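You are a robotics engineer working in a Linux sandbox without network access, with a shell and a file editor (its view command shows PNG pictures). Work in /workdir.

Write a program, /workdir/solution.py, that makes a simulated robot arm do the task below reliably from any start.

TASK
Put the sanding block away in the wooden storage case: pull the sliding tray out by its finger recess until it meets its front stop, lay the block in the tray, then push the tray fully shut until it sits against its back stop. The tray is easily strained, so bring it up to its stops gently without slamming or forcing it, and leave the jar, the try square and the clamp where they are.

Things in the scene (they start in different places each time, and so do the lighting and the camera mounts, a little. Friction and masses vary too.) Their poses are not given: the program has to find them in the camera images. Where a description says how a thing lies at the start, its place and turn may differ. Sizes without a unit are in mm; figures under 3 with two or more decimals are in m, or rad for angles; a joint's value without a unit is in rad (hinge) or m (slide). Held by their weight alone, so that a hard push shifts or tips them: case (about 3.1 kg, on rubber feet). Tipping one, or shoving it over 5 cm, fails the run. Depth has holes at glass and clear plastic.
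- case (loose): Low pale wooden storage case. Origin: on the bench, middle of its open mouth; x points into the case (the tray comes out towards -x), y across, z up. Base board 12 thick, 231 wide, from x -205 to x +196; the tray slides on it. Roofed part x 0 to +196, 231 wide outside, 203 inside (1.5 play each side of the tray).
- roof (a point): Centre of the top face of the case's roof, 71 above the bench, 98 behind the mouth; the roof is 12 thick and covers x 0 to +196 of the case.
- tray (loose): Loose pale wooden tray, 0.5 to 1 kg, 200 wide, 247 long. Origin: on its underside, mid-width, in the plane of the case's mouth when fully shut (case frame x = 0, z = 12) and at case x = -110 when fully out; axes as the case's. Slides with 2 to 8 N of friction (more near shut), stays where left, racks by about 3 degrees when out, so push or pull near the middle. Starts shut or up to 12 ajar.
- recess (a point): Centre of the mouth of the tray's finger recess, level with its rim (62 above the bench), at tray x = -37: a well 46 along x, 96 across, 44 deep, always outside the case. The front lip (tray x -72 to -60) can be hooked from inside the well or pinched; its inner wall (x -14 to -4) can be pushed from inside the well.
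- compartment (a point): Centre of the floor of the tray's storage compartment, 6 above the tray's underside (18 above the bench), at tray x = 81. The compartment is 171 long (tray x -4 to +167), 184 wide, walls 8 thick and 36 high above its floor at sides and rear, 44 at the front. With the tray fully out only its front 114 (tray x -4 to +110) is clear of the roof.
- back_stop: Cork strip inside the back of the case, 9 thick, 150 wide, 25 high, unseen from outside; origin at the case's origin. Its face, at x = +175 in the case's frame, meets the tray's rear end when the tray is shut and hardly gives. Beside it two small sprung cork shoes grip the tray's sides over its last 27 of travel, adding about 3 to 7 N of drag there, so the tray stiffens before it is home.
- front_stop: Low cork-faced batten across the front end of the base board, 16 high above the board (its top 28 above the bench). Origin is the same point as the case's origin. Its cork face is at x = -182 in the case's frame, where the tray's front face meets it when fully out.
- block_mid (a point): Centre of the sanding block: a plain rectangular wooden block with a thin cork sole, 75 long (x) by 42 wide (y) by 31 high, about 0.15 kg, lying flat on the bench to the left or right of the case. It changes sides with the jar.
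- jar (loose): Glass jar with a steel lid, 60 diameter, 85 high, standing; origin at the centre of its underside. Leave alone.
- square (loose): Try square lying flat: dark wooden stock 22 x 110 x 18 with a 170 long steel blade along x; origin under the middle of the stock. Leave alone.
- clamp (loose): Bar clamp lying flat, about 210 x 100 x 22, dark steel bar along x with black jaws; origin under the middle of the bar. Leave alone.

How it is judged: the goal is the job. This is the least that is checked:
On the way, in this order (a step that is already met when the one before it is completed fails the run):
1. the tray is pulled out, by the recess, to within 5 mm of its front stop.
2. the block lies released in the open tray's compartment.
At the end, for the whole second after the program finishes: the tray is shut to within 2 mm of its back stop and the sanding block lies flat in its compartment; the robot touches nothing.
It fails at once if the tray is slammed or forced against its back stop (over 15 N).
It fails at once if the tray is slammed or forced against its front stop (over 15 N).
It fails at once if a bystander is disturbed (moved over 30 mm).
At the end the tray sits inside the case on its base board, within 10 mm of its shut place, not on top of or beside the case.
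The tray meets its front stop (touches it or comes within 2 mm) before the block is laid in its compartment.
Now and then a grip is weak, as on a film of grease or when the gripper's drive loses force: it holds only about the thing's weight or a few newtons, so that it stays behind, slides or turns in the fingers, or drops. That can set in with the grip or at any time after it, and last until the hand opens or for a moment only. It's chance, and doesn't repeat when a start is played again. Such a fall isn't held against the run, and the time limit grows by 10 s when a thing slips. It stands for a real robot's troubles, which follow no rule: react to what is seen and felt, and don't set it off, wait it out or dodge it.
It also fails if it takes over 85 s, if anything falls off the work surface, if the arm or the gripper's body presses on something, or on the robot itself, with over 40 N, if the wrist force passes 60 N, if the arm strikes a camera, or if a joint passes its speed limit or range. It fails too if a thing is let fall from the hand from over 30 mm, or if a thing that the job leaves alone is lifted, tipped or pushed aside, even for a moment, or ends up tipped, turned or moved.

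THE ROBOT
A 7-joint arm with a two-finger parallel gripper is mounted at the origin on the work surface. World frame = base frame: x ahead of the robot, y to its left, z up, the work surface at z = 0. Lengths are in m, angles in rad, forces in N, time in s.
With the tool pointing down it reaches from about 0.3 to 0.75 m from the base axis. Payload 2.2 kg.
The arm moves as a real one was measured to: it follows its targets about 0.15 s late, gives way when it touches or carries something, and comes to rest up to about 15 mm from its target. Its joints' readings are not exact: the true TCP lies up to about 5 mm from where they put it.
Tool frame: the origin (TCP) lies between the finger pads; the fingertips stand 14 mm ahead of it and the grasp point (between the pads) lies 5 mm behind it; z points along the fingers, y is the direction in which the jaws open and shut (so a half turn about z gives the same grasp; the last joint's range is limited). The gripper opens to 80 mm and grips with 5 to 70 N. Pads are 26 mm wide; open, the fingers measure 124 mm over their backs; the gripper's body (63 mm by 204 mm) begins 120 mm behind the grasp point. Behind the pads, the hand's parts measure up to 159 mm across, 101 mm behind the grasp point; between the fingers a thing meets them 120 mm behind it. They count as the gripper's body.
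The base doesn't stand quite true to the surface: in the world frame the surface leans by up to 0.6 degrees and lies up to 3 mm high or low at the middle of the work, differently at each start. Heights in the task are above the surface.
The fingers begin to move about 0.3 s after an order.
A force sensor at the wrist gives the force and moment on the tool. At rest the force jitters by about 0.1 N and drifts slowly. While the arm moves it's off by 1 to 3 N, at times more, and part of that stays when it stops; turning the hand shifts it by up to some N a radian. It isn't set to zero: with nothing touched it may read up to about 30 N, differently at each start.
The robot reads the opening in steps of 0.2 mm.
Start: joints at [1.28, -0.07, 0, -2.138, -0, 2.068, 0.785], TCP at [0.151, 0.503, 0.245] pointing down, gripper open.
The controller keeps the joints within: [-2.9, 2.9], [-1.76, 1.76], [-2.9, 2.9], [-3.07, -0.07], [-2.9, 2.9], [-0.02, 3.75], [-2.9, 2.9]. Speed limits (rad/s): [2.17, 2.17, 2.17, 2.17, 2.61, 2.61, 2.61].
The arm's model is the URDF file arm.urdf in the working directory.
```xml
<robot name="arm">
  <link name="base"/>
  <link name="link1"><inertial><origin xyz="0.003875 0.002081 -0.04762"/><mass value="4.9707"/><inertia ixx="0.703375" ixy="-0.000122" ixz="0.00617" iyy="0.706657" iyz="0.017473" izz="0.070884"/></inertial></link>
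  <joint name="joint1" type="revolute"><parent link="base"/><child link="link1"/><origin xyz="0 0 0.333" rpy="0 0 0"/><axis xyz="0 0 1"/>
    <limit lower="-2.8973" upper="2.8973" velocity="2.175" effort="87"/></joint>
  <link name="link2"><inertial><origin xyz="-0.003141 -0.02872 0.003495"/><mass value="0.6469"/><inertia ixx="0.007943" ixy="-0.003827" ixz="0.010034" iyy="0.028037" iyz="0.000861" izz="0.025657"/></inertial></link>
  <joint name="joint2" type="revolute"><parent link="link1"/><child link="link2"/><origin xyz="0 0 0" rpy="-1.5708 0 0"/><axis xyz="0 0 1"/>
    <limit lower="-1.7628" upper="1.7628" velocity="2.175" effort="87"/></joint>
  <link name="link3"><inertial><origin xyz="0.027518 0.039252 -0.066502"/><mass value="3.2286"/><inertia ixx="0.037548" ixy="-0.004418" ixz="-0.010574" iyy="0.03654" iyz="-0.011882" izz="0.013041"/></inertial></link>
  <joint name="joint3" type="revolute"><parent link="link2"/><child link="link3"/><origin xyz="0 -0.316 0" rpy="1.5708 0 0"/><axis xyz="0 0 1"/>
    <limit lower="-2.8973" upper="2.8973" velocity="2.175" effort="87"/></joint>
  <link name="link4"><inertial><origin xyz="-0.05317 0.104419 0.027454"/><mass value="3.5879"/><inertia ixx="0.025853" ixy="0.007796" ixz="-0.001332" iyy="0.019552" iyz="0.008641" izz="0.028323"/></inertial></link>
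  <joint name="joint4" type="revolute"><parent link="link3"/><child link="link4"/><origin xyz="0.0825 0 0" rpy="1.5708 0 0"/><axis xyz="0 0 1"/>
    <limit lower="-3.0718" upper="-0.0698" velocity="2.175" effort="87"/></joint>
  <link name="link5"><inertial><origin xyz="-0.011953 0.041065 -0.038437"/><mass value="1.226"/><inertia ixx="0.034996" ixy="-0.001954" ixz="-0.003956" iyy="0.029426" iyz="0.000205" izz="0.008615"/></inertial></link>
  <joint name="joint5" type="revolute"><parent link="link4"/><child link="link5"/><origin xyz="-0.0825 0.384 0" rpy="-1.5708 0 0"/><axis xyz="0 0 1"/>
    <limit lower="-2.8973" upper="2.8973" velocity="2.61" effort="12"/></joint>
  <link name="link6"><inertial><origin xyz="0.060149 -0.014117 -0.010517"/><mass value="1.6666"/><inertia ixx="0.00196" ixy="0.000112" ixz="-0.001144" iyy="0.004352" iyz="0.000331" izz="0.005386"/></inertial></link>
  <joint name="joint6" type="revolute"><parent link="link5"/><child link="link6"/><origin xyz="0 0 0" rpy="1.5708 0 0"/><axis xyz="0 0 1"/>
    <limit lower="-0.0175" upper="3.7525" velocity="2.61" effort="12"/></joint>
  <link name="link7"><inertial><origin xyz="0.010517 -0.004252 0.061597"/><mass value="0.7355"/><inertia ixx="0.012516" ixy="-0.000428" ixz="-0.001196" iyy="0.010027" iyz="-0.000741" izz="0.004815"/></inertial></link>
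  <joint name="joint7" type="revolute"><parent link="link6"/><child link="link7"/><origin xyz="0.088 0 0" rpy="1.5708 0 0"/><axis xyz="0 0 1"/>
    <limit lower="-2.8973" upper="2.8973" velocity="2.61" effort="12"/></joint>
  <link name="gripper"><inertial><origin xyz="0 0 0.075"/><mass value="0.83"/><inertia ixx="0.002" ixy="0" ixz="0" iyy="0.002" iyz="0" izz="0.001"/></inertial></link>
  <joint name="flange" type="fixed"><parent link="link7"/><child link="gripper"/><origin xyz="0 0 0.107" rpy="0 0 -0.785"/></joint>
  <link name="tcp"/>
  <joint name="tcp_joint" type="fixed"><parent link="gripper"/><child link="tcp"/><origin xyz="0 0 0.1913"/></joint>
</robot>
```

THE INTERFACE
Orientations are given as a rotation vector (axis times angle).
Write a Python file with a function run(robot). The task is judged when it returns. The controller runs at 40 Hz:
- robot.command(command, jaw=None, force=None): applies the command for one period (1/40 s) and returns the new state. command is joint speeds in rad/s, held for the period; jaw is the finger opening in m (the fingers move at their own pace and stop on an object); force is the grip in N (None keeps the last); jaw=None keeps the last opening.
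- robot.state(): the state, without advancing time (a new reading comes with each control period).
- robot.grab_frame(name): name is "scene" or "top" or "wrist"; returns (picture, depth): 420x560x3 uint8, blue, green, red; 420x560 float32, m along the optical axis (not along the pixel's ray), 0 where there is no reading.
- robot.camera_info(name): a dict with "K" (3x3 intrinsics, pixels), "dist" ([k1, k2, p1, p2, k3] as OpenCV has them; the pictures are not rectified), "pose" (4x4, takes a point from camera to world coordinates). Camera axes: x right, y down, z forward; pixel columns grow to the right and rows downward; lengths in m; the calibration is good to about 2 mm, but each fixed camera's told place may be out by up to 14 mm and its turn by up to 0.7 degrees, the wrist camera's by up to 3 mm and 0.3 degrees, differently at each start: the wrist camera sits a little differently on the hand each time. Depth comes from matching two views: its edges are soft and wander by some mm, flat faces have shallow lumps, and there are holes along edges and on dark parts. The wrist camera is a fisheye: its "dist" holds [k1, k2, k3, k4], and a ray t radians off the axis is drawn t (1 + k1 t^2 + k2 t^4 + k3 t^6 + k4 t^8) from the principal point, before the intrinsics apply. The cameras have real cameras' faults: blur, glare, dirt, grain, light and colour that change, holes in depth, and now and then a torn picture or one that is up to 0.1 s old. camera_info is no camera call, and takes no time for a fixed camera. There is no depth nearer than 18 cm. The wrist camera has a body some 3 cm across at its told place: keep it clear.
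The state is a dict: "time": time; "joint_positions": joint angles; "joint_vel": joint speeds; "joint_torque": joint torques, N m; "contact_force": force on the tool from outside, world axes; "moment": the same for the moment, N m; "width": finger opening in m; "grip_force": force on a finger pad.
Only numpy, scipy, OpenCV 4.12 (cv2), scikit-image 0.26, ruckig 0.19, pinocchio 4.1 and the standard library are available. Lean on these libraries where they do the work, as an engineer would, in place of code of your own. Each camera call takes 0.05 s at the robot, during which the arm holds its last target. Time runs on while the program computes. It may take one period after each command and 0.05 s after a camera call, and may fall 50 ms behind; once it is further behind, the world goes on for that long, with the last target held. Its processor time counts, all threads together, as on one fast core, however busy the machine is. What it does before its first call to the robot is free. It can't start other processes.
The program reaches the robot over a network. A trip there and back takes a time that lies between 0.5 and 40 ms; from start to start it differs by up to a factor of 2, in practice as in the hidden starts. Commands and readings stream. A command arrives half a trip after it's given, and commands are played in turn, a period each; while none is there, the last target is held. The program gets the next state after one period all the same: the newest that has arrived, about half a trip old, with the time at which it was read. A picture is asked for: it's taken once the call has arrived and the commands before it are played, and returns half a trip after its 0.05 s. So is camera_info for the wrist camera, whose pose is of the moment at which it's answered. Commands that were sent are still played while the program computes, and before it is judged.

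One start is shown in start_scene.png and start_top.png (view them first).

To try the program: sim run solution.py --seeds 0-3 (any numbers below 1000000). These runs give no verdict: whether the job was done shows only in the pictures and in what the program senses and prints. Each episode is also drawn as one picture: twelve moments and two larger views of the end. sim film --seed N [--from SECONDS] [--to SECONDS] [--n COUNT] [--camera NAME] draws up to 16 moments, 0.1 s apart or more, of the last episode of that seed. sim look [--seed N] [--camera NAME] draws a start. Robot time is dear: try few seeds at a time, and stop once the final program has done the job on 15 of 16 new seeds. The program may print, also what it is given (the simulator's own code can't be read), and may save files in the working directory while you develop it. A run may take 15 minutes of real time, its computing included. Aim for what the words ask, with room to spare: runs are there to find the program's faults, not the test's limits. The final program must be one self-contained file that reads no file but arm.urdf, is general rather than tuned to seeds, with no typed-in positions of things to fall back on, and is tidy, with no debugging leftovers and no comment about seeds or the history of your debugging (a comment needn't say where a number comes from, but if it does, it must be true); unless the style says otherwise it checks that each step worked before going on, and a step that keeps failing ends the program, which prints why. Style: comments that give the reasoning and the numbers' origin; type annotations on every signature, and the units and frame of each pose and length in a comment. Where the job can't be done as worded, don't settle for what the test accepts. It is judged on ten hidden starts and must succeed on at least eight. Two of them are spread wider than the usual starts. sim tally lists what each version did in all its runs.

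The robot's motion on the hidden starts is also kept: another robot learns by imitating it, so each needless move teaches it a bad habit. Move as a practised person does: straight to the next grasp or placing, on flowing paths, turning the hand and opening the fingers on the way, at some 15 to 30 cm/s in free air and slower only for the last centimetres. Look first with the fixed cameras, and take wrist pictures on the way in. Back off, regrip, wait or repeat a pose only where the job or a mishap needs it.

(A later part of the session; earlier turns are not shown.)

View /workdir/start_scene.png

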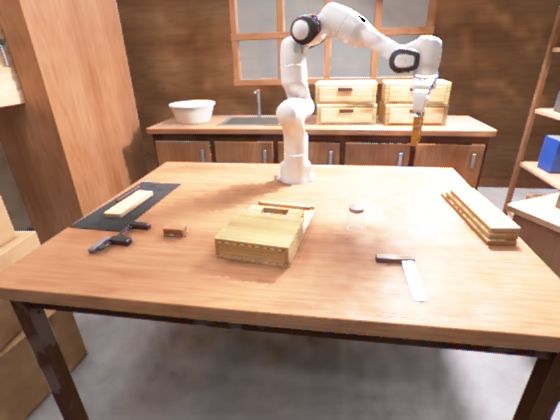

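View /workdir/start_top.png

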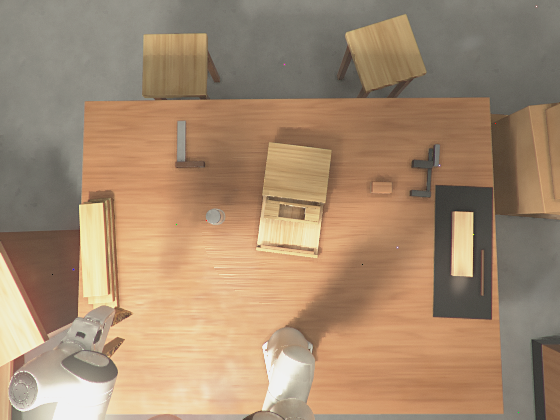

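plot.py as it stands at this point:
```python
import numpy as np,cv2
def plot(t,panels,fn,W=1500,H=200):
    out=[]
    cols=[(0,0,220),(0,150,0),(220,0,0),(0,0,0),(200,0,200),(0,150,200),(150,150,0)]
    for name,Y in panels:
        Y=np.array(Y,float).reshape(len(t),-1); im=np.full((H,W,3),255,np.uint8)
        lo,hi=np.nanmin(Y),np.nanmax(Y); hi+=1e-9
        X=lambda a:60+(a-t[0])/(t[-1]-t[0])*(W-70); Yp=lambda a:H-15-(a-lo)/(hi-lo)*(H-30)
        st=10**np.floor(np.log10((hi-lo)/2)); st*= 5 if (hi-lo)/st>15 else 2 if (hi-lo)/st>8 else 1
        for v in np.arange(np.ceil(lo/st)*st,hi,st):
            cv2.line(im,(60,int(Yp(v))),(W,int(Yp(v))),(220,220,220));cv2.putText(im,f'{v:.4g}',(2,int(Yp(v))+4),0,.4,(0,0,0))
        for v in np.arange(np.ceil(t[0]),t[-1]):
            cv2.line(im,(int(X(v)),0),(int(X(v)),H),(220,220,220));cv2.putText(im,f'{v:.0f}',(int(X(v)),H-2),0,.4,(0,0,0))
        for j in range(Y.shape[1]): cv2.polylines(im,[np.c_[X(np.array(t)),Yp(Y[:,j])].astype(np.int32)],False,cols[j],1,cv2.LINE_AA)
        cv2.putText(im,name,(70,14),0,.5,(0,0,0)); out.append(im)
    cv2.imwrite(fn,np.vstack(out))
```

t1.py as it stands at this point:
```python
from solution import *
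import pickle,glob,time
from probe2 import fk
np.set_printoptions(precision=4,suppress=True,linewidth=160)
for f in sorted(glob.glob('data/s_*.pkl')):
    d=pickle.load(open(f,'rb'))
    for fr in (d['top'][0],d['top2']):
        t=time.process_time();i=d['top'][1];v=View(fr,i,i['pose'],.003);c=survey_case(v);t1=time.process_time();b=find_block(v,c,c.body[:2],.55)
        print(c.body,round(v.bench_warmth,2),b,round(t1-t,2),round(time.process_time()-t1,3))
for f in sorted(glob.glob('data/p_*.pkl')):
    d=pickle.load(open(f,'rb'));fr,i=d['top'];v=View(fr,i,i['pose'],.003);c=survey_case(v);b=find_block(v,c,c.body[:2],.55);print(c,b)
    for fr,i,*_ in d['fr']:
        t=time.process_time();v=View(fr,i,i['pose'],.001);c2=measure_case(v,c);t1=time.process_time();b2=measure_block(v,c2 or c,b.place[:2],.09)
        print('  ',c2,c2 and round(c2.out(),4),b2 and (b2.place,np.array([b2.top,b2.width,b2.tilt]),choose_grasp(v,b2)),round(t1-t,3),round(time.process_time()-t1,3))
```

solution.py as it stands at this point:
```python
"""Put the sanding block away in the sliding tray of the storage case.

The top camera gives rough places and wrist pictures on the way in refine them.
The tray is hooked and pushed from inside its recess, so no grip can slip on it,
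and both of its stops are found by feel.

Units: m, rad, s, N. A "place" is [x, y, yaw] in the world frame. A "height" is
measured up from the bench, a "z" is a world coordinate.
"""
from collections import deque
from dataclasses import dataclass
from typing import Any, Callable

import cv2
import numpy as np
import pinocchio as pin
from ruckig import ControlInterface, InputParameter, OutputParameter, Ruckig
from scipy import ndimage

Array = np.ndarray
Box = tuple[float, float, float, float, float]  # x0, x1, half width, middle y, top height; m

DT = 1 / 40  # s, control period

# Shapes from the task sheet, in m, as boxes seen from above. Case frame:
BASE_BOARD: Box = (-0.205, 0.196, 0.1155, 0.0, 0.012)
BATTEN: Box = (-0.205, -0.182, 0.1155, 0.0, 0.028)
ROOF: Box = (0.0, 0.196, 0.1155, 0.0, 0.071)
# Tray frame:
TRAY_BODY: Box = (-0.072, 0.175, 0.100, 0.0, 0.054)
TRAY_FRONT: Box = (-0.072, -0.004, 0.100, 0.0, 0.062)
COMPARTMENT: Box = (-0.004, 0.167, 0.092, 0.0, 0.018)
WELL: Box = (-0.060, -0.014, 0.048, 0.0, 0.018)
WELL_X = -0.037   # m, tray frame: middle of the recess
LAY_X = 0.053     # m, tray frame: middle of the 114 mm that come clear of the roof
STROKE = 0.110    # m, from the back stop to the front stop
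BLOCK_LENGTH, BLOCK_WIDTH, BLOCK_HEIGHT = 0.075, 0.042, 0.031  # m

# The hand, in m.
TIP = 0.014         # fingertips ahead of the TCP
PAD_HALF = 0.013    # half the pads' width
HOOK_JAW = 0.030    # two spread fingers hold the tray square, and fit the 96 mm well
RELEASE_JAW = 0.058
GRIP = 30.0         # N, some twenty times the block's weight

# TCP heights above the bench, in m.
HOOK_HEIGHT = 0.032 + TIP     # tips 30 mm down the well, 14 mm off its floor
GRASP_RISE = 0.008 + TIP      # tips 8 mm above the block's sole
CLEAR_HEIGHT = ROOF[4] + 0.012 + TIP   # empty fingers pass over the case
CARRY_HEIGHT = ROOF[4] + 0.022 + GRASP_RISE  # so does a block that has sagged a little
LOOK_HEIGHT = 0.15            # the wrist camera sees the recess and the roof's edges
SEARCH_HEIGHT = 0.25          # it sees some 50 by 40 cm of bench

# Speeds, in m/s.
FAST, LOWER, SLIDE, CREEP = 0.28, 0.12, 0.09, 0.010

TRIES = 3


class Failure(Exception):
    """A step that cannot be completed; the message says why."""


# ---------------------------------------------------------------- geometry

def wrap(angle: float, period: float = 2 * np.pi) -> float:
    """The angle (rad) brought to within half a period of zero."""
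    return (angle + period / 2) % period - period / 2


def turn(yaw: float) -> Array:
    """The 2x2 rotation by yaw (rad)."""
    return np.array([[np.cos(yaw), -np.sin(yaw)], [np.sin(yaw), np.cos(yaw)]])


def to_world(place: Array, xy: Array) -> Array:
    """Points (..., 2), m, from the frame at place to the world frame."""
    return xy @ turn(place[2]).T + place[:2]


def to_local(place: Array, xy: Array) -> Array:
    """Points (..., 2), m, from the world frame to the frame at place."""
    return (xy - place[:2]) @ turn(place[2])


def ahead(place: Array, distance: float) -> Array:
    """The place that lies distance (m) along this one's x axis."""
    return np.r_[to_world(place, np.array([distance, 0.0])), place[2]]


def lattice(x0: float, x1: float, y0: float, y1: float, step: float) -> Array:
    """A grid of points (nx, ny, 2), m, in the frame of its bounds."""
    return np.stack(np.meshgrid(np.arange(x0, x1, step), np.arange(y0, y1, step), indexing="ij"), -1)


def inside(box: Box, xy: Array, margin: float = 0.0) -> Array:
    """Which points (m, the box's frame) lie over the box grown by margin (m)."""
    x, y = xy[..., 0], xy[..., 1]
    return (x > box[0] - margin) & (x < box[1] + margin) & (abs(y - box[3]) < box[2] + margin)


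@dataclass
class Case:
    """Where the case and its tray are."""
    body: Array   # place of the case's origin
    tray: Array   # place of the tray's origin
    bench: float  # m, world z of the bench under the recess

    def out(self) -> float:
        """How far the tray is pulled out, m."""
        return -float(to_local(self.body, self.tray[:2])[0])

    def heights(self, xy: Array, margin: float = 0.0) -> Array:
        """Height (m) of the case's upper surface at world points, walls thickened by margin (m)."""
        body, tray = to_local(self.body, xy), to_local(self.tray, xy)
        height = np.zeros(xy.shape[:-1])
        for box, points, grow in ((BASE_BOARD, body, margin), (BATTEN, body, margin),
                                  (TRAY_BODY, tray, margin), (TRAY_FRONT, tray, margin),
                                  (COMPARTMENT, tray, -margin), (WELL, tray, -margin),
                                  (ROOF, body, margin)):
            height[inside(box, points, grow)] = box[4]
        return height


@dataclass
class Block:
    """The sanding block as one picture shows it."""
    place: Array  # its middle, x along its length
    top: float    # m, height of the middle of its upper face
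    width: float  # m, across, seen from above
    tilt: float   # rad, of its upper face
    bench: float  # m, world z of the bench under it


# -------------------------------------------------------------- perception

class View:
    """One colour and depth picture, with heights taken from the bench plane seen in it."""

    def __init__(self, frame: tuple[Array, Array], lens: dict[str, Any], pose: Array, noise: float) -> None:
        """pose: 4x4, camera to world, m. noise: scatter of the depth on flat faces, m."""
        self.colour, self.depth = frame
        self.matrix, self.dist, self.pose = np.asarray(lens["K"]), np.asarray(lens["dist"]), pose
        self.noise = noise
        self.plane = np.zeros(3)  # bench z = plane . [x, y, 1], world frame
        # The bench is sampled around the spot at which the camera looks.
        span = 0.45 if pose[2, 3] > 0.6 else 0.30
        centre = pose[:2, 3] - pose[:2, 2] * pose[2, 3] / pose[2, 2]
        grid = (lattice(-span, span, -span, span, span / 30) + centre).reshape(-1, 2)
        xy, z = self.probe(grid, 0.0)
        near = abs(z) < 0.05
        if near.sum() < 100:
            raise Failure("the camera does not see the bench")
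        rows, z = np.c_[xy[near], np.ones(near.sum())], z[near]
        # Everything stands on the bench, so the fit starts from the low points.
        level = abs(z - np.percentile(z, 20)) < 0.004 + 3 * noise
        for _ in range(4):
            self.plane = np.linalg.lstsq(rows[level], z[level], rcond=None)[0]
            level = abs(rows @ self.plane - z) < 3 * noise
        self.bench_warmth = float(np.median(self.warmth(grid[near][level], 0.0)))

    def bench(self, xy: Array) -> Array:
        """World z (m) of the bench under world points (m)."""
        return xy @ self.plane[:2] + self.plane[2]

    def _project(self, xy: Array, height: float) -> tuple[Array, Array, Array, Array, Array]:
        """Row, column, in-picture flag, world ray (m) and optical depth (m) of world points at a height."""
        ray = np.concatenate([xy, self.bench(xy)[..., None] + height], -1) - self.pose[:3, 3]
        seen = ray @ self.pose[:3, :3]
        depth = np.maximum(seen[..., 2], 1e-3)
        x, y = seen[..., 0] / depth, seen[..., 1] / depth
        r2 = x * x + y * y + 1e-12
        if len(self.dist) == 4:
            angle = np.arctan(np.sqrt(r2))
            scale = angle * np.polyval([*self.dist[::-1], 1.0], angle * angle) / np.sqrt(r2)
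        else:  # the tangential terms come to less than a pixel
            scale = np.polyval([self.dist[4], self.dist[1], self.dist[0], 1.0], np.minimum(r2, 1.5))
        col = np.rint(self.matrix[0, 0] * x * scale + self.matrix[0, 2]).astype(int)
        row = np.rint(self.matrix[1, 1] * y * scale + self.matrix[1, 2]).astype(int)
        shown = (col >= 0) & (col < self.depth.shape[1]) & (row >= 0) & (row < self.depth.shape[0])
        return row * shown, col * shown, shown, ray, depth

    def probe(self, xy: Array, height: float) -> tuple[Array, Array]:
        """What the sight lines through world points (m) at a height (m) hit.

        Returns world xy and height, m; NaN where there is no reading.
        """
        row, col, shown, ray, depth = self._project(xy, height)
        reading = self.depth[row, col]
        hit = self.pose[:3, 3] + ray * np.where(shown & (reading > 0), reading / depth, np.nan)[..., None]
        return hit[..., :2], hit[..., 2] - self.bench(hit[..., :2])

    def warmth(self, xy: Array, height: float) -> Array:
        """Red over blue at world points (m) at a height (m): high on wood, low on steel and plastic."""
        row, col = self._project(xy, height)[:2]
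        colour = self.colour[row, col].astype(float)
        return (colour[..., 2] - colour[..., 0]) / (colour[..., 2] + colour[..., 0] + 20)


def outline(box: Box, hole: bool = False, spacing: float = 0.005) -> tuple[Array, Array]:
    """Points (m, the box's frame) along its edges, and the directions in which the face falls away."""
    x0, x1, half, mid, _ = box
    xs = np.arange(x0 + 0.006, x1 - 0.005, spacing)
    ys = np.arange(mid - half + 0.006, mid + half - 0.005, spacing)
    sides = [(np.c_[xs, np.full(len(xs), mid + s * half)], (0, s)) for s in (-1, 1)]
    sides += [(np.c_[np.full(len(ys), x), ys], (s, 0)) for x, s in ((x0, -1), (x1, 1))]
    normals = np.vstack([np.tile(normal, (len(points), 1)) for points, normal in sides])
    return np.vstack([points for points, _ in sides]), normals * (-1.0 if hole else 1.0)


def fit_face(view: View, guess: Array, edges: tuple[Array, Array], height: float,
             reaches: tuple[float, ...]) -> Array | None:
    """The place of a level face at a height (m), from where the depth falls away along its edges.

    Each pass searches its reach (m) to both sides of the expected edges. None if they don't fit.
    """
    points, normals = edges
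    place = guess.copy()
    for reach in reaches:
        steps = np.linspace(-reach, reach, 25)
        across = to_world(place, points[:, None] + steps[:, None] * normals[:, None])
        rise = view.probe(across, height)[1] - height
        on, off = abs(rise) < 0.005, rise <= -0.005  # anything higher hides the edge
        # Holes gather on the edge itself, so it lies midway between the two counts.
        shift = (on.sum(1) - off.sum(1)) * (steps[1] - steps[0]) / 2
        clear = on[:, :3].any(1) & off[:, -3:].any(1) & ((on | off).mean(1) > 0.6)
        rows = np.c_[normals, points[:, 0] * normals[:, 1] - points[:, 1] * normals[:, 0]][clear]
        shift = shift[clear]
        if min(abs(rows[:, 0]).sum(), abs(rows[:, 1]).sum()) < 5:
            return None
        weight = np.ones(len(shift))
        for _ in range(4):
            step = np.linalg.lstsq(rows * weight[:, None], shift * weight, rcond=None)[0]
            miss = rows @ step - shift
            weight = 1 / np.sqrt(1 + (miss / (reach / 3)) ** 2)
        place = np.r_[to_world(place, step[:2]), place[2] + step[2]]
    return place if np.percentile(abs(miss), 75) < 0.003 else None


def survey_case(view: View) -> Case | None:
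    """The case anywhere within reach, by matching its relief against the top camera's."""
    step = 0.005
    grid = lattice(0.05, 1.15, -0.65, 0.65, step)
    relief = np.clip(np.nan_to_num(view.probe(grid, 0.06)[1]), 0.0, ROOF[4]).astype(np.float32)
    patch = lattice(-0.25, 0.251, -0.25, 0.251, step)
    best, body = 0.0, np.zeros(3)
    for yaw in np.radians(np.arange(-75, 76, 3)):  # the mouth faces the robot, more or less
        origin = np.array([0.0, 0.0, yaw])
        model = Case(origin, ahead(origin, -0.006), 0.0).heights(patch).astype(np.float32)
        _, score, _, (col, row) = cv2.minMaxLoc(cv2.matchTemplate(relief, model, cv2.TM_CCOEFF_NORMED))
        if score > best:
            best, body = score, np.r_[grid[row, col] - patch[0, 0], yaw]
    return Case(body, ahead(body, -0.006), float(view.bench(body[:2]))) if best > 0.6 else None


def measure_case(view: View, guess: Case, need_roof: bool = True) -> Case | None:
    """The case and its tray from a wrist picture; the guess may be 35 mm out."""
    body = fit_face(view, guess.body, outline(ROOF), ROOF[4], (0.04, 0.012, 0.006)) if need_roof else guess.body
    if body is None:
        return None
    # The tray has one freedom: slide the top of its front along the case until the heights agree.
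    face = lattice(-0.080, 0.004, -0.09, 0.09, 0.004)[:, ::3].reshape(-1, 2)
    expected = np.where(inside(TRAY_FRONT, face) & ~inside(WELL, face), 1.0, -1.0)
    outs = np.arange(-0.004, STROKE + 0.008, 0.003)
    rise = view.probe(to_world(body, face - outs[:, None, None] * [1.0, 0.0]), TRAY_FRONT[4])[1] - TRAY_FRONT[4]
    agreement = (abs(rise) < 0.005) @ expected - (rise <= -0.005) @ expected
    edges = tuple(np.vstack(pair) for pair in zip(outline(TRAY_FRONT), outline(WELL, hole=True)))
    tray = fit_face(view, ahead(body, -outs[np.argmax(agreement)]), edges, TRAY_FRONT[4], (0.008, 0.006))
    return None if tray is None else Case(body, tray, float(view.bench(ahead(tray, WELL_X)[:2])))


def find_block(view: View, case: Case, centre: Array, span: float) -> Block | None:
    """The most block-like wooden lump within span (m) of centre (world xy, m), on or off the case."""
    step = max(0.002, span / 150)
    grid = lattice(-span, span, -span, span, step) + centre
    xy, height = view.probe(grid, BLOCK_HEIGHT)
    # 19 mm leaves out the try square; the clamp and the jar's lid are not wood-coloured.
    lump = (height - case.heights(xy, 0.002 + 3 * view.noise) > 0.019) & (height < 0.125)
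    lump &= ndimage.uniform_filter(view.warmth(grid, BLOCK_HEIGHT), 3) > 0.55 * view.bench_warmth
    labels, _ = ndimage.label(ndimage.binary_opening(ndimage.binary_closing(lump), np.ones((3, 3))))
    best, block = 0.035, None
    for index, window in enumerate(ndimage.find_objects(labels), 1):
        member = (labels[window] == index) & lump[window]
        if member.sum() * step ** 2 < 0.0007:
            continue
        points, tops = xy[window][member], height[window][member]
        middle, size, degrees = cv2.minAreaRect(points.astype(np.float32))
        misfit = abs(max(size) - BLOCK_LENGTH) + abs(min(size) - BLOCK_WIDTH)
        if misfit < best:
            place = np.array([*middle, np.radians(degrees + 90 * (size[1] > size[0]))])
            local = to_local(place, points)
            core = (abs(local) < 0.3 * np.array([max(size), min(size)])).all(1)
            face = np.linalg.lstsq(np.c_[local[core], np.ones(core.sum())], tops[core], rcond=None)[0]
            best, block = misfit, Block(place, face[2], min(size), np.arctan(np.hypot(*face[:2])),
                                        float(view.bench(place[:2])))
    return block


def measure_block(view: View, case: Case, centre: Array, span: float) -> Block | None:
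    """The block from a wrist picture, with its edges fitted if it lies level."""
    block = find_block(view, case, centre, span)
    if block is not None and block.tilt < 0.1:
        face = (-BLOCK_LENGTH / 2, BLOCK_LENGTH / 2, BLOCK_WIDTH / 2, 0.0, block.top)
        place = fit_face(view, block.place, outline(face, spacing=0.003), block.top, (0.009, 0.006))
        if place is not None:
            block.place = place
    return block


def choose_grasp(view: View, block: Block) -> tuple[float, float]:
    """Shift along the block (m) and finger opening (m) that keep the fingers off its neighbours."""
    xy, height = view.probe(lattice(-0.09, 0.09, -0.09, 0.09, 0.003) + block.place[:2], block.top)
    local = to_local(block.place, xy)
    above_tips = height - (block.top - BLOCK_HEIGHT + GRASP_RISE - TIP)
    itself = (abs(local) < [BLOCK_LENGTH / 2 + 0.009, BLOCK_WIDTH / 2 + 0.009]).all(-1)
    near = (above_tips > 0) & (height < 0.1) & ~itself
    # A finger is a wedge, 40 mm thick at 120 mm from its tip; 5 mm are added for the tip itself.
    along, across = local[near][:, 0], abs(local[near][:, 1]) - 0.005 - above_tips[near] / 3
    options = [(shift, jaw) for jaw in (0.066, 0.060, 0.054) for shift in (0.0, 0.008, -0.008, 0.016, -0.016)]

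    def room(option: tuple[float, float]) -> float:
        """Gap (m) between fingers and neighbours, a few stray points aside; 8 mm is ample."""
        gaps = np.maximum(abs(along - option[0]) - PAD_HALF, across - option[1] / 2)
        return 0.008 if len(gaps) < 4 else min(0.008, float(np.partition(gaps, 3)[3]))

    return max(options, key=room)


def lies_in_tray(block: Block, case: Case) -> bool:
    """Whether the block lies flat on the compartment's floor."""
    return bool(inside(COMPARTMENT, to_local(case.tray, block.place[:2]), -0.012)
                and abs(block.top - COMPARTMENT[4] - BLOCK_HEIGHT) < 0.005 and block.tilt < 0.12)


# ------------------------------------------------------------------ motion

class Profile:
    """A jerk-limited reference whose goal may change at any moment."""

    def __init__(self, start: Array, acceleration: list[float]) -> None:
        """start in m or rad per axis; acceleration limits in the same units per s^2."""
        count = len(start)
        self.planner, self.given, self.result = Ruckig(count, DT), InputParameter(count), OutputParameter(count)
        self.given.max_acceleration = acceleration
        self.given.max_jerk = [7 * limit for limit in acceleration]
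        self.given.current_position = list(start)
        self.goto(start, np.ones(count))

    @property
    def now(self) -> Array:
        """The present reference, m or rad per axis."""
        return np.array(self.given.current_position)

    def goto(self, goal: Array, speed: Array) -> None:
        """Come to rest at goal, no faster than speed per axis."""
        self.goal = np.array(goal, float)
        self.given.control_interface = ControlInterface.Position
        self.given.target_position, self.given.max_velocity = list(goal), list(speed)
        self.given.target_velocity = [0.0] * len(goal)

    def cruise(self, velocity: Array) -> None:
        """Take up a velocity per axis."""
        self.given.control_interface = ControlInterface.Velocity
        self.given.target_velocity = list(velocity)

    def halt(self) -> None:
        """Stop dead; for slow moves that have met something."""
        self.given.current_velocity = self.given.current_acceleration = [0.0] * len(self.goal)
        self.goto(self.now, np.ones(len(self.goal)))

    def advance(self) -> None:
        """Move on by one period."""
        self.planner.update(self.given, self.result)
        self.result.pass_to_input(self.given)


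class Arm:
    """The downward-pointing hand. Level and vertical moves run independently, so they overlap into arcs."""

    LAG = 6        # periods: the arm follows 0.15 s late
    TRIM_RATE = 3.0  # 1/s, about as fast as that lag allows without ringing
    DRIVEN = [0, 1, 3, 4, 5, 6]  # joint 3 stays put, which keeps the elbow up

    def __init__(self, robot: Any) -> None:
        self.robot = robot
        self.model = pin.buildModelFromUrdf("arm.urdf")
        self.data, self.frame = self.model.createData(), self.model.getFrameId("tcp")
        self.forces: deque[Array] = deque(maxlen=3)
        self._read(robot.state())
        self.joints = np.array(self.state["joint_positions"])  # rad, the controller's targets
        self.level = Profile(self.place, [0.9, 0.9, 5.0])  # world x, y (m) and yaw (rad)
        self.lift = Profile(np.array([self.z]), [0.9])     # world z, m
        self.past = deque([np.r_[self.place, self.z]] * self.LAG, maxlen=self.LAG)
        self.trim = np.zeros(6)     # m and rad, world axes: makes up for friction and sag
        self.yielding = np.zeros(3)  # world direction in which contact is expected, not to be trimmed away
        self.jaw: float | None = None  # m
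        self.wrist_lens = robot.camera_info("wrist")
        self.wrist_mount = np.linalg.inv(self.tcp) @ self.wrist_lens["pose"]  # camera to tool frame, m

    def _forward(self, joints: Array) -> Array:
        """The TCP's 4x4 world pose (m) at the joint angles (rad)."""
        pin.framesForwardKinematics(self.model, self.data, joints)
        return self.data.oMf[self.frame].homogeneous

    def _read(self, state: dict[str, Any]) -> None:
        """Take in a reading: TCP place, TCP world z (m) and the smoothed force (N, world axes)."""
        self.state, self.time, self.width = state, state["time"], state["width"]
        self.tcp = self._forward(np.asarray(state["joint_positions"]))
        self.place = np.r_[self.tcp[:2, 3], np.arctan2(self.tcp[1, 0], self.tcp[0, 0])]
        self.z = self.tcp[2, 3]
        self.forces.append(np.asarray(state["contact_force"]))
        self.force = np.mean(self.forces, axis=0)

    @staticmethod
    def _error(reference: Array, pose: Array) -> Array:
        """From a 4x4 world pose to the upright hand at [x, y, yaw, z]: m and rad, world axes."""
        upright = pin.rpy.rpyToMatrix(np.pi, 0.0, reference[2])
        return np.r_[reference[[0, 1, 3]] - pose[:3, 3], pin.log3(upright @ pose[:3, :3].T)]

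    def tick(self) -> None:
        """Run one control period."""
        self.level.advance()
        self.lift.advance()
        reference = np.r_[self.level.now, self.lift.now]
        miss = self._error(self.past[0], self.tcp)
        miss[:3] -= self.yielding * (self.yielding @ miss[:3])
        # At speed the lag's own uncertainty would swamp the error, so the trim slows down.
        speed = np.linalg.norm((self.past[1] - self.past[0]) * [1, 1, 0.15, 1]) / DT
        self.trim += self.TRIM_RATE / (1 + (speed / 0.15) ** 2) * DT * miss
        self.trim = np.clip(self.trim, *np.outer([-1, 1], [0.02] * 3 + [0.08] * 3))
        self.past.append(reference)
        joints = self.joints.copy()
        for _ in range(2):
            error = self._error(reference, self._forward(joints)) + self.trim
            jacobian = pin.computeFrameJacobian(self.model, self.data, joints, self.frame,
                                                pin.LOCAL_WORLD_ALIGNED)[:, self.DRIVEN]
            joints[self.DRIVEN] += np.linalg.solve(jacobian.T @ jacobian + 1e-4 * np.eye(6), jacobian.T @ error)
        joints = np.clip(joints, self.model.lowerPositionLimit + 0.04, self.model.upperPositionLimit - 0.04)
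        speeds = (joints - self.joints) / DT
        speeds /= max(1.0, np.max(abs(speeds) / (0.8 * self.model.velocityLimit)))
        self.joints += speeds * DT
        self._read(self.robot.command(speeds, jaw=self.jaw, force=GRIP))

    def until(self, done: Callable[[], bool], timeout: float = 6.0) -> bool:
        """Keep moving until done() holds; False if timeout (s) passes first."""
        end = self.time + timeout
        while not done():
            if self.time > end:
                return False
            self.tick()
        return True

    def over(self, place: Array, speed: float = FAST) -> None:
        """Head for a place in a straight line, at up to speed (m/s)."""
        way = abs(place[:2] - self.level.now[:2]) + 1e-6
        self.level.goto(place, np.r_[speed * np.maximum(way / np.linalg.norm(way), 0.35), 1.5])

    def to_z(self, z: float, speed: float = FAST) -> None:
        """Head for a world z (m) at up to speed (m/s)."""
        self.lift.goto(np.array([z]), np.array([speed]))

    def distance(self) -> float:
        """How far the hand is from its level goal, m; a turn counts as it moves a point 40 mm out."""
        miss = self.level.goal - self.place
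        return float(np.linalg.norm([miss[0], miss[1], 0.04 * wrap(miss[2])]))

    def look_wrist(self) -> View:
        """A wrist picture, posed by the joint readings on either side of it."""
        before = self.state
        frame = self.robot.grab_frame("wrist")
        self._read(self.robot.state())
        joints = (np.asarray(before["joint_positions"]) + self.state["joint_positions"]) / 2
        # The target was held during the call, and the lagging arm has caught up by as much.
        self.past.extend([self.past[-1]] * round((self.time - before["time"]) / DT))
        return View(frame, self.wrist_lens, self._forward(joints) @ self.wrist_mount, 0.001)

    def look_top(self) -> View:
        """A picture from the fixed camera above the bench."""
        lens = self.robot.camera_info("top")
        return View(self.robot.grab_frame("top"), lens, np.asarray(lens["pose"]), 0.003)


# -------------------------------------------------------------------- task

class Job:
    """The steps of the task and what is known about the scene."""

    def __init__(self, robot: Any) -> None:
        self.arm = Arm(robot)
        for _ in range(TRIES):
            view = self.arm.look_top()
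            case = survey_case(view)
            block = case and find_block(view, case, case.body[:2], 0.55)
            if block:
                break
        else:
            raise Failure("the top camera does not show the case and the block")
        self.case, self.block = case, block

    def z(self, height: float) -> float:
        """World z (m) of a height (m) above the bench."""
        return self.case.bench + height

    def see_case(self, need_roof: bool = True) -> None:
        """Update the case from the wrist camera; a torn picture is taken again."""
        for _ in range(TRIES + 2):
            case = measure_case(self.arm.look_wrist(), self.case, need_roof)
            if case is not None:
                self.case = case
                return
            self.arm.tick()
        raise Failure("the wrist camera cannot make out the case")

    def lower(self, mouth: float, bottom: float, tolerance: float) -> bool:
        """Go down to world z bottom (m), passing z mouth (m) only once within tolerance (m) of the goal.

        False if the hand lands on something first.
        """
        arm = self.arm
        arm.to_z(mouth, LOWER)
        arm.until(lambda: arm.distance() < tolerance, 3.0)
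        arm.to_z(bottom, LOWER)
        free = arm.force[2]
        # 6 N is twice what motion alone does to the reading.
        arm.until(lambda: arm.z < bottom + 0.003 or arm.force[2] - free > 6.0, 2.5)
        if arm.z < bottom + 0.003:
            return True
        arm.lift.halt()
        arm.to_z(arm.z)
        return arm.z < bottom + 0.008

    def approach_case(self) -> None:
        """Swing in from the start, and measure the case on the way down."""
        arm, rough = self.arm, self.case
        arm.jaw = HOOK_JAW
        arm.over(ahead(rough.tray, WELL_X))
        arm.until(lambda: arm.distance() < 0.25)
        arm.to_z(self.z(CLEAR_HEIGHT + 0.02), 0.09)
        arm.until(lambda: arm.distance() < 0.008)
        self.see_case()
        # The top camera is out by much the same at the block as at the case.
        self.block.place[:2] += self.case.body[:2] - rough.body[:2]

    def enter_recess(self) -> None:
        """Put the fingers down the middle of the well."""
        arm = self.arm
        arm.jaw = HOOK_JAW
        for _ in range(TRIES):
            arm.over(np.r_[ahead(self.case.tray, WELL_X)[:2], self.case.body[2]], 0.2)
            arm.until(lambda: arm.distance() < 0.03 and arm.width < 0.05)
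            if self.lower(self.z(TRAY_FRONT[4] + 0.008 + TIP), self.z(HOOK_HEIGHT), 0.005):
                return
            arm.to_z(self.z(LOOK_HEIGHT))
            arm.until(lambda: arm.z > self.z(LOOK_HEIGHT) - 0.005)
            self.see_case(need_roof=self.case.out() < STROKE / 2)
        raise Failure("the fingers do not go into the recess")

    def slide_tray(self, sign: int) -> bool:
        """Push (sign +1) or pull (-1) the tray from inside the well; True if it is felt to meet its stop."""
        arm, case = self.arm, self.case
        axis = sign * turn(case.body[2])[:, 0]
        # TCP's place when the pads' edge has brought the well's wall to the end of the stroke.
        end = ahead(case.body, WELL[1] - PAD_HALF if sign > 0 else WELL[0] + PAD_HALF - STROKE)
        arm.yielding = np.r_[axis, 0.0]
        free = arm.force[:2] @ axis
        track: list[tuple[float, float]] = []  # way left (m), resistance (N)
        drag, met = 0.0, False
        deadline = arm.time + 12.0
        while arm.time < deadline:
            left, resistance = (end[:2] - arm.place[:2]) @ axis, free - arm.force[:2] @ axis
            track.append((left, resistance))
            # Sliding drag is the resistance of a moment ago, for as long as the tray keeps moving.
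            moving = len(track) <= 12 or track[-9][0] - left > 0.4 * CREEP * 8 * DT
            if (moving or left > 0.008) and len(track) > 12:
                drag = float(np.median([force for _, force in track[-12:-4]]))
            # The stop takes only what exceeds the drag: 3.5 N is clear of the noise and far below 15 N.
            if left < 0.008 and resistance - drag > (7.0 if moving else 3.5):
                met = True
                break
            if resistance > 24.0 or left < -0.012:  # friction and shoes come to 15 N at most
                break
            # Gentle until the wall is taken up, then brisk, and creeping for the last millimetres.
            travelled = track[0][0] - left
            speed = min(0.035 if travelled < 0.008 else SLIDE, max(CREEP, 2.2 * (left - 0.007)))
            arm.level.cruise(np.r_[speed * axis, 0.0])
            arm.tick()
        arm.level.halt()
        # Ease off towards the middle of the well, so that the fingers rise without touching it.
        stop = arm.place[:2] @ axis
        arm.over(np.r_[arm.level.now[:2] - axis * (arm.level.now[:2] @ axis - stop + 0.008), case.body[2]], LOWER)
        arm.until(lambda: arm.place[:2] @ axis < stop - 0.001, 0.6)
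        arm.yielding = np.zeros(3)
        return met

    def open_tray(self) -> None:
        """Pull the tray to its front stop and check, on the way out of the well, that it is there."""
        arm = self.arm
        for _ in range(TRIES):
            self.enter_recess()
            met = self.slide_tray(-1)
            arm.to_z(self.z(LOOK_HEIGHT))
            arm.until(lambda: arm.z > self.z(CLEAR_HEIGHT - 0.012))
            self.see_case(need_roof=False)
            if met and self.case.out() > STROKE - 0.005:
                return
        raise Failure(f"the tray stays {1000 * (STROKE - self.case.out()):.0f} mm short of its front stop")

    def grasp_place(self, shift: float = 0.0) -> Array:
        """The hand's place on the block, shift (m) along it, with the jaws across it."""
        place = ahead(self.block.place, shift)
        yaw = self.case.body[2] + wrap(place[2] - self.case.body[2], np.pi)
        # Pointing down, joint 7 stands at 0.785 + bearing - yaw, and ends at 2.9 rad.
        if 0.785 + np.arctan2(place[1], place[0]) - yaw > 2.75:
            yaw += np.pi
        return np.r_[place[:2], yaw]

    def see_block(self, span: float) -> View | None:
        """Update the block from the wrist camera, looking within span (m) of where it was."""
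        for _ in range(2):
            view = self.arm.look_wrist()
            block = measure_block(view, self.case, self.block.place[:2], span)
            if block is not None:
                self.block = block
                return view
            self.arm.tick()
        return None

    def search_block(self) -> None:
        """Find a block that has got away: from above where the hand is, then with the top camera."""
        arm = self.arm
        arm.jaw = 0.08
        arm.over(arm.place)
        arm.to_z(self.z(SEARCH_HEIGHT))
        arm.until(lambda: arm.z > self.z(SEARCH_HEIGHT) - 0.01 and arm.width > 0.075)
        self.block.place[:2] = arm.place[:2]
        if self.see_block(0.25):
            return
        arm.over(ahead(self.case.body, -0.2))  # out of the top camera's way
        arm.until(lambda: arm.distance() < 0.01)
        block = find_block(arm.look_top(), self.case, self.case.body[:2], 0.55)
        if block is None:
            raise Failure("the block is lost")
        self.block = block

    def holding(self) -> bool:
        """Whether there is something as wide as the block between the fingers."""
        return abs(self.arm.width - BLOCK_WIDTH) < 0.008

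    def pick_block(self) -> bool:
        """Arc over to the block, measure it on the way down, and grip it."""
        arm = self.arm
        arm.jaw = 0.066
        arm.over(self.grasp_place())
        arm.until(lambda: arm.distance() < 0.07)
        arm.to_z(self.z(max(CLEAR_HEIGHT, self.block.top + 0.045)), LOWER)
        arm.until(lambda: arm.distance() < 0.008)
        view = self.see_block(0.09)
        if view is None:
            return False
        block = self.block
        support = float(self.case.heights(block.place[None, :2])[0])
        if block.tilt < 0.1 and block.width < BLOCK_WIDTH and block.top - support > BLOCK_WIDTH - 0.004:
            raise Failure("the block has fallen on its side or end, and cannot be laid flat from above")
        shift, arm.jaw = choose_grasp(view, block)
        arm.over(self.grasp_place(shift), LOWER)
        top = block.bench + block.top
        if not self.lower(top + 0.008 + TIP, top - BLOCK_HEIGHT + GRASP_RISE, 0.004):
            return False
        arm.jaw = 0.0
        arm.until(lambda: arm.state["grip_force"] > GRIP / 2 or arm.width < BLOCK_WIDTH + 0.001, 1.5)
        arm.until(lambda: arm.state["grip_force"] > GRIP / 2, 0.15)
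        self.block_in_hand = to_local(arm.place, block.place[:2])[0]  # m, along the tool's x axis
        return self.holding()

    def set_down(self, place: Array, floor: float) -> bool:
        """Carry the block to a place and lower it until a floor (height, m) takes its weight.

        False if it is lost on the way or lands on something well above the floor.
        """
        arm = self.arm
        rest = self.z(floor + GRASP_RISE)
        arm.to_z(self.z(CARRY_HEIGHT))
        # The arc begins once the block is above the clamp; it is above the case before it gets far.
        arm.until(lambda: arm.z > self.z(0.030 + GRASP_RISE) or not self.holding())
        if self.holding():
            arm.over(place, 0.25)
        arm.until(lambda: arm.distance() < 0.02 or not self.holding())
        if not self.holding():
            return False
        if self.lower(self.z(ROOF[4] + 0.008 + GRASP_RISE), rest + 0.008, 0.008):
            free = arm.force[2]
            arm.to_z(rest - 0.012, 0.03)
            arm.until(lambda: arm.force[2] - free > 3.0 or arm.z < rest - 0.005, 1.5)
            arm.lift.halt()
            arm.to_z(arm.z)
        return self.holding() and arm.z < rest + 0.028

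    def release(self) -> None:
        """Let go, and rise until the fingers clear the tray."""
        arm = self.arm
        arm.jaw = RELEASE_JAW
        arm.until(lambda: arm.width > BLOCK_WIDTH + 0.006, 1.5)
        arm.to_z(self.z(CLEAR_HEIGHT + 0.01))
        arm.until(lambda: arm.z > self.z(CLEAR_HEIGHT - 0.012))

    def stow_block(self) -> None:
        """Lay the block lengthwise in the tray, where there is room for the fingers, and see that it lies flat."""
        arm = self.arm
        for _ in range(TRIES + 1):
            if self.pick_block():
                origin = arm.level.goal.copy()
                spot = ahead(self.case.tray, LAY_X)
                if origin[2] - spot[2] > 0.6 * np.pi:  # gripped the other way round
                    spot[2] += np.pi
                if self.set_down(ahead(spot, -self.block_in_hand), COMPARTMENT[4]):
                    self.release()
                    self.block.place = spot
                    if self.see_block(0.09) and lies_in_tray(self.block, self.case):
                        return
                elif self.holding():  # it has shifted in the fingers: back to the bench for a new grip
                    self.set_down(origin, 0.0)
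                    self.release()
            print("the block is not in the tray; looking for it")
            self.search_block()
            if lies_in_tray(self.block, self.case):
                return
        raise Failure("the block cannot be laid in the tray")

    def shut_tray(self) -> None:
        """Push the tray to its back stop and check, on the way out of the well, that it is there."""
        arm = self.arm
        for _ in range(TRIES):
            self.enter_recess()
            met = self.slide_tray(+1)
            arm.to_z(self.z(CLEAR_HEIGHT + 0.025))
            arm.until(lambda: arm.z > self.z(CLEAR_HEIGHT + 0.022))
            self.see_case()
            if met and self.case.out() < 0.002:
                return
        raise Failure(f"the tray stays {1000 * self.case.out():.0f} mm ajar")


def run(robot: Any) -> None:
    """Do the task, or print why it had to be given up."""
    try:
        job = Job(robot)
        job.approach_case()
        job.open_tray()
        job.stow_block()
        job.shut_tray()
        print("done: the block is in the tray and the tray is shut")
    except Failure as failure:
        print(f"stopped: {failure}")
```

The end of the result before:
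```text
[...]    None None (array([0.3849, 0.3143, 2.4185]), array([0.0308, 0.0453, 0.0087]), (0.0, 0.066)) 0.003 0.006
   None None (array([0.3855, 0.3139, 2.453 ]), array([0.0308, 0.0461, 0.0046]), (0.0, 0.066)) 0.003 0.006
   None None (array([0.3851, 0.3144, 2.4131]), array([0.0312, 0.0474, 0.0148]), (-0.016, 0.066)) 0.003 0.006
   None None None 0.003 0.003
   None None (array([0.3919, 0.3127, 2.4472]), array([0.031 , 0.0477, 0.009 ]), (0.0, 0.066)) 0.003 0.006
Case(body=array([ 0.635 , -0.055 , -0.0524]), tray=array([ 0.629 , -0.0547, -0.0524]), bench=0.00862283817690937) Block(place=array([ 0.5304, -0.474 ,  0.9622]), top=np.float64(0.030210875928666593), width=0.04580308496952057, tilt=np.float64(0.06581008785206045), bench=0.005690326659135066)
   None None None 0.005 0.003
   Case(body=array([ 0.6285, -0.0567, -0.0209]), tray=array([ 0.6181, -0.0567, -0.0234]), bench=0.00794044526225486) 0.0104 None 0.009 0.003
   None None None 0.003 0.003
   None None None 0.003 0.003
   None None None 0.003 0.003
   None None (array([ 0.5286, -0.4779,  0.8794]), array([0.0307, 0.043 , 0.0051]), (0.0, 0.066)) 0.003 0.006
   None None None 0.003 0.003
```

```bash
cd /workdir; python3 - <<'E'
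s=open('solution.py').read()
s=s.replace('''        return View(frame, self.wrist_lens, self._forward(joints) @ self.wrist_mount, 0.001)''','''        return View(without_fingers(frame), self.wrist_lens, self._forward(joints) @ self.wrist_mount, 0.001)''')
s=s.replace('''def outline(box''','''def without_fingers(frame: tuple[Array, Array]) -> tuple[Array, Array]:
    """A wrist picture without the fringe of false depths around the fingers, which are nearer than 0.2 m."""
    colour, depth = frame
    fingers = cv2.morphologyEx((depth < 0.2).astype(np.uint8), cv2.MORPH_OPEN, np.ones((11, 11), np.uint8))
    return colour, np.where(cv2.dilate(fingers, np.ones((15, 15), np.uint8)), 0.0, depth)


def outline(box''')
open('solution.py','w').write(s)
E
cat > t2.py <<'E'
import solution
src=open('solution.py').read().replace("        place = np.r_[to_world(place, step[:2])","        print('   ',height,reach,clear.sum(),abs(rows[:,:2]).sum(0),step*1e3,np.percentile(abs(miss),[50,75,90])*1e3)\n        place = np.r_[to_world(place, step[:2])")
exec(src)
import pickle,glob
np.set_printoptions(precision=4,suppress=True,linewidth=160)
for f in sorted(glob.glob('data/p_*.pkl')):
    d=pickle.load(open(f,'rb'));fr,i=d['top'];v=View(fr,i,i['pose'],.003);c=survey_case(v);b=find_block(v,c,c.body[:2],.55)
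    for fr,i,*_ in d['fr'][:2]:
        v=View(without_fingers(fr),i,i['pose'],.001);print(v.plane);c2=measure_case(v,c);b2=measure_block(v,c2 or c,b.place[:2],.09);print(c2,b2 and choose_grasp(v,b2))
E
python3 t2.py
```

```text
[-0.0119 -0.0011  0.0093]
    0.071 0.04 92 [42. 50.] [  4.3792 -17.7683  35.9916] [1.2408 2.1668 3.3887]
    0.071 0.012 94 [44. 50.] [ 0.618  -0.6014  3.5351] [0.8773 1.7753 2.4652]
    0.071 0.006 93 [43. 50.] [ 0.0453 -0.081   0.427 ] [0.8007 1.8263 2.6166]
    0.062 0.008 138 [101.  37.] [-0.8547  0.2308  4.7121] [0.7155 1.1533 1.7707]
    0.062 0.006 138 [101.  37.] [-0.0626 -0.0028  0.2095] [0.7003 1.1989 1.6909]
    0.03105182850998209 0.009 53 [21. 32.] [-6.5637  2.2629 57.7437] [0.9648 1.5119 1.9893]
    0.03105182850998209 0.006 55 [20. 35.] [-0.1685 -0.2944  0.8286] [1.0631 1.5902 2.2913]
Case(body=array([0.5329, 0.0626, 0.197 ]), tray=array([0.5241, 0.0611, 0.202 ]), bench=0.0034098812595197087) (0.0, 0.066)
[-0.0118 -0.0011  0.0094]
    0.071 0.04 63 [42. 21.] [  4.2193 -18.6103  43.9486] [1.3052 2.3065 3.6226]
    0.071 0.012 64 [44. 20.] [ 1.3008 -0.1477  0.6998] [0.626  1.1637 1.6333]
    0.071 0.006 64 [44. 20.] [-0.0689 -0.1335  0.0485] [0.6327 0.9649 1.6172]
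    0.062 0.008 117 [84. 33.] [-0.5333  1.0438  2.7716] [0.5609 0.8473 1.3167]
    0.062 0.006 117 [84. 33.] [0.0031 0.0612 0.0955] [0.5592 0.8082 1.3085]
    0.03097497245423319 0.009 27 [ 6. 21.] [-7.7819  3.3171 34.4999] [0.3166 0.7049 1.3635]
    0.03097497245423319 0.006 45 [20. 25.] [-1.9782 -0.2092  4.4841] [0.3256 0.7013 1.558 ]
Case(body=array([0.5333, 0.0622, 0.2018]), tray=array([0.5248, 0.0616, 0.2046]), bench=0.003559268036685938) (0.0, 0.066)
[-0.0035  0.0062  0.0105]
    0.071 0.04 100 [44. 56.] [-6.921  -2.0109 30.6175] [1.7966 2.74   3.6454]
    0.071 0.012 103 [44. 59.] [ 0.0056 -0.3605 -1.5419] [1.6303 2.9006 3.0979]
    0.071 0.006 104 [44. 60.] [-0.13    0.4541 -2.318 ] [1.7336 2.948  3.5651]
    0.062 0.008 102 [66. 36.] [-2.6076 -0.5471  4.7575] [0.9636 1.6407 2.2561]
    0.062 0.006 105 [70. 35.] [-0.1521 -0.079  -0.8099] [0.9053 1.4037 2.2584]
Case(body=array([ 0.6279, -0.0565, -0.0256]), tray=array([ 0.6171, -0.0569, -0.0217]), bench=0.008147543473801236) None
[-0.0035  0.0071  0.0104]
    0.071 0.04 54 [38. 16.] [-6.2071 -1.4699 21.0071] [0.969  2.1979 2.7308]
    0.071 0.012 63 [44. 19.] [-0.3393 -0.3716 10.8799] [0.736  1.3992 2.3683]
    0.071 0.006 62 [43. 19.] [ 0.0903  0.1174 -0.6973] [0.5897 1.2139 2.6094]
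    0.062 0.008 95 [65. 30.] [-2.2187 -0.5559 -3.1476] [0.5898 1.1647 1.4771]
    0.062 0.006 96 [67. 29.] [-0.1401  0.0356  0.21  ] [0.6273 1.2378 1.6666]
Case(body=array([ 0.6285, -0.0564, -0.0212]), tray=array([ 0.6181, -0.0567, -0.0241]), bench=0.007936895262842464) None
```

```bash
cd /workdir; sed -i 's/75) < 0.003 else None/75) < 0.0045 else None/' solution.py
cat > rec.py <<'E'

# ---- development recorder (not part of the solution)
import pickle as _pk, os as _os, time as _tm
_L=dict(ticks=[],views=[],ev=[])
_tick=Arm.tick
def _t(self):
    _tick(self); _L['ticks'].append(dict(t=self.time,ref=self.past[-1].copy(),lag=self.past[0].copy(),tcp=self.tcp.copy(),place=self.place.copy(),z=self.z,F=np.array(self.state['contact_force']),w=self.width,g=self.state['grip_force'],trim=self.trim.copy(),q=np.array(self.state['joint_positions'])))
Arm.tick=_t
_lw=Arm.look_wrist
def _w(self):
    b=self.state; v=_lw(self); _L['views'].append(dict(colour=v.colour,depth=v.depth.astype(np.float32),pose=v.pose,lens=self.wrist_lens,b=b,a=self.state,mount=self.wrist_mount)); return v
Arm.look_wrist=_w
def _wrap(n):
    f=getattr(Job,n)
    def g(self,*a,**k):
        t0=self.arm.time; r=f(self,*a,**k); x=''
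        if n=='see_case': x=f'body {self.case.body} out {self.case.out()*1e3:.1f} rack {(self.case.tray[2]-self.case.body[2])*57.3:.1f} bench {self.case.bench*1e3:.1f}'
        if n in('see_block','search_block'): b=self.block; x=f'{b.place} top {b.top*1e3:.1f} w {b.width*1e3:.1f} tilt {b.tilt:.2f} bench {b.bench*1e3:.1f} intray {to_local(self.case.tray,b.place[:2])*1e3}'
        if n=='pick_block': x=f'w {self.arm.width*1e3:.1f} off {getattr(self,"block_in_hand",0)*1e3:.1f}'
        _L['ev'].append((n,t0,self.arm.time,a,Case(self.case.body.copy(),self.case.tray.copy(),self.case.bench).__dict__))
        if n not in('lower','enter_recess') or r is False: print(f'{t0:.2f}-{self.arm.time:.2f} {n} {r if isinstance(r,(bool,np.bool_)) else (r is not None if n=="see_block" else "")} {x}')
        return r
    setattr(Job,n,g)
for _n in 'see_case see_block lower enter_recess slide_tray pick_block set_down search_block'.split(): _wrap(_n)
_run=run
def run(robot):
    np.set_printoptions(precision=4,suppress=True)
    name=f'{_tm.time_ns()%10**13//10**6}'
    print('log',name)
    try: _run(robot)
    finally: _pk.dump(_L,open(f'data/r_{name}.pkl','wb'))
E
cat > pl.py <<'E'
import pickle,sys,numpy as np,cv2
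from plot import plot
d=pickle.load(open(f'data/r_{sys.argv[1]}.pkl','rb'));K=d['ticks']
if len(sys.argv)>2:K=[k for k in K if float(sys.argv[2])<k['t']<float(sys.argv[3])]
g=lambda n:np.array([k[n] for k in K]);t=g('t');P=np.c_[g('place')[:,:2],g('z')]
V=np.gradient(P,t,axis=0)
plot(t,[('xy',P[:,:2]),('z',np.c_[P[:,2],g('ref')[:,3]]),('err',np.clip((P-g('lag')[:,[0,1,3]])*1e3,-12,12)),('v',np.c_[V,np.linalg.norm(V,axis=1)]),('trim',g('trim')*[1e3,1e3,1e3,57,57,57]),('F',g('F')-d['ticks'][0]['F']),('w',g('w'))],'o.png',H=180)
ims=[v['colour'] for v in d['views']][:9];ims+=[ims[0]*0]*(-len(ims)%3)
cv2.imwrite('o2.png',np.vstack([np.hstack(ims[i:i+3]) for i in range(0,len(ims),3)]))
E
cat solution.py rec.py > dev.py; sim run dev.py --seeds 1-2
```

```text
seed 1: ran (23.55 s, 0.07 s of it while the program computed)
  peaks (forces smoothed over 0.04 s; joint_speed as a share of its limit): {'wrist_N': 14.43, 'joint_speed': 0.58}
  printed:
    log 1327641
    2.59-2.64 see_case  body [0.532  0.0632 0.1978] out 9.0 rack 0.4 bench 1.0
    3.69-7.57 slide_tray True 
    8.14-8.19 see_case  body [0.532  0.0632 0.1978] out 109.1 rack 0.4 bench 11.3
    9.64-9.69 see_block True [0.3935 0.3176 2.4439] top 30.9 w 43.2 tilt 0.01 bench 1.8 intray [ 24.9649 277.5665]
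    8.19-11.32 pick_block True w 40.5 off -0.2
    11.32-15.17 set_down True 
    16.19-16.25 see_block True [0.4779 0.0541 0.2061] top 49.3 w 43.9 tilt 0.00 bench 7.9 intray [54.2145  2.406 ]
    17.73-21.50 slide_tray True 
    22.20-22.25 see_case  body [0.5304 0.0615 0.201 ] out 0.2 rack -0.6 bench 6.7
    done: the block is in the tray and the tray is shut
seed 2: ran (29.76 s, 0.07 s of it while the program computed)
  peaks (forces smoothed over 0.04 s; joint_speed as a share of its limit): {'wrist_N': 26.25, 'joint_speed': 0.33}
  printed:
    log 1327726
    2.65-2.70 see_case  body [ 0.5565  0.0667 -0.1498] out 5.8 rack 0.4 bench -0.6
    3.80-8.00 slide_tray True 
    8.57-8.62 see_case  body [ 0.5565  0.0667 -0.1498] out 109.4 rack 0.2 bench 8.9
    10.45-10.50 see_block True [ 0.5698 -0.2686  2.1912] top 31.0 w 43.0 tilt 0.01 bench -2.6 intray [ 171.6402 -330.5905]
    8.62-12.18 pick_block True w 40.5 off -3.4
    12.18-12.70 set_down False 
    the block is not in the tray; looking for it
    13.80-13.86 see_block True [ 0.5764 -0.273   2.1439] top 31.1 w 42.7 tilt 0.02 bench -1.2 intray [ 178.7558 -333.9732]
    12.70-13.86 search_block  [ 0.5764 -0.273   2.1439] top 31.1 w 42.7 tilt 0.02 bench -1.2 intray [ 178.7558 -333.9732]
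    13.86-13.91 see_block True [ 0.5765 -0.2731  2.1632] top 31.1 w 43.6 tilt 0.01 bench -1.2 intray [ 178.9035 -334.0044]
    13.86-16.76 pick_block True w 40.5 off -3.6
    16.76-20.51 set_down True 
    21.56-21.61 see_block True [0.5028 0.0739 3.0159] top 49.4 w 42.9 tilt 0.01 bench 6.9 intray [55.155  -1.6185]
    23.08-27.66 slide_tray True 
    28.41-28.46 see_case  body [ 0.5544  0.066  -0.1467] out 0.1 rack -0.1 bench 4.2
    done: the block is in the tray and the tray is shut
seed 1 drawn, picture: /workdir/pics/film_12_1.png
seed 2 drawn, picture: /workdir/pics/film_12_2.png
2 run
```

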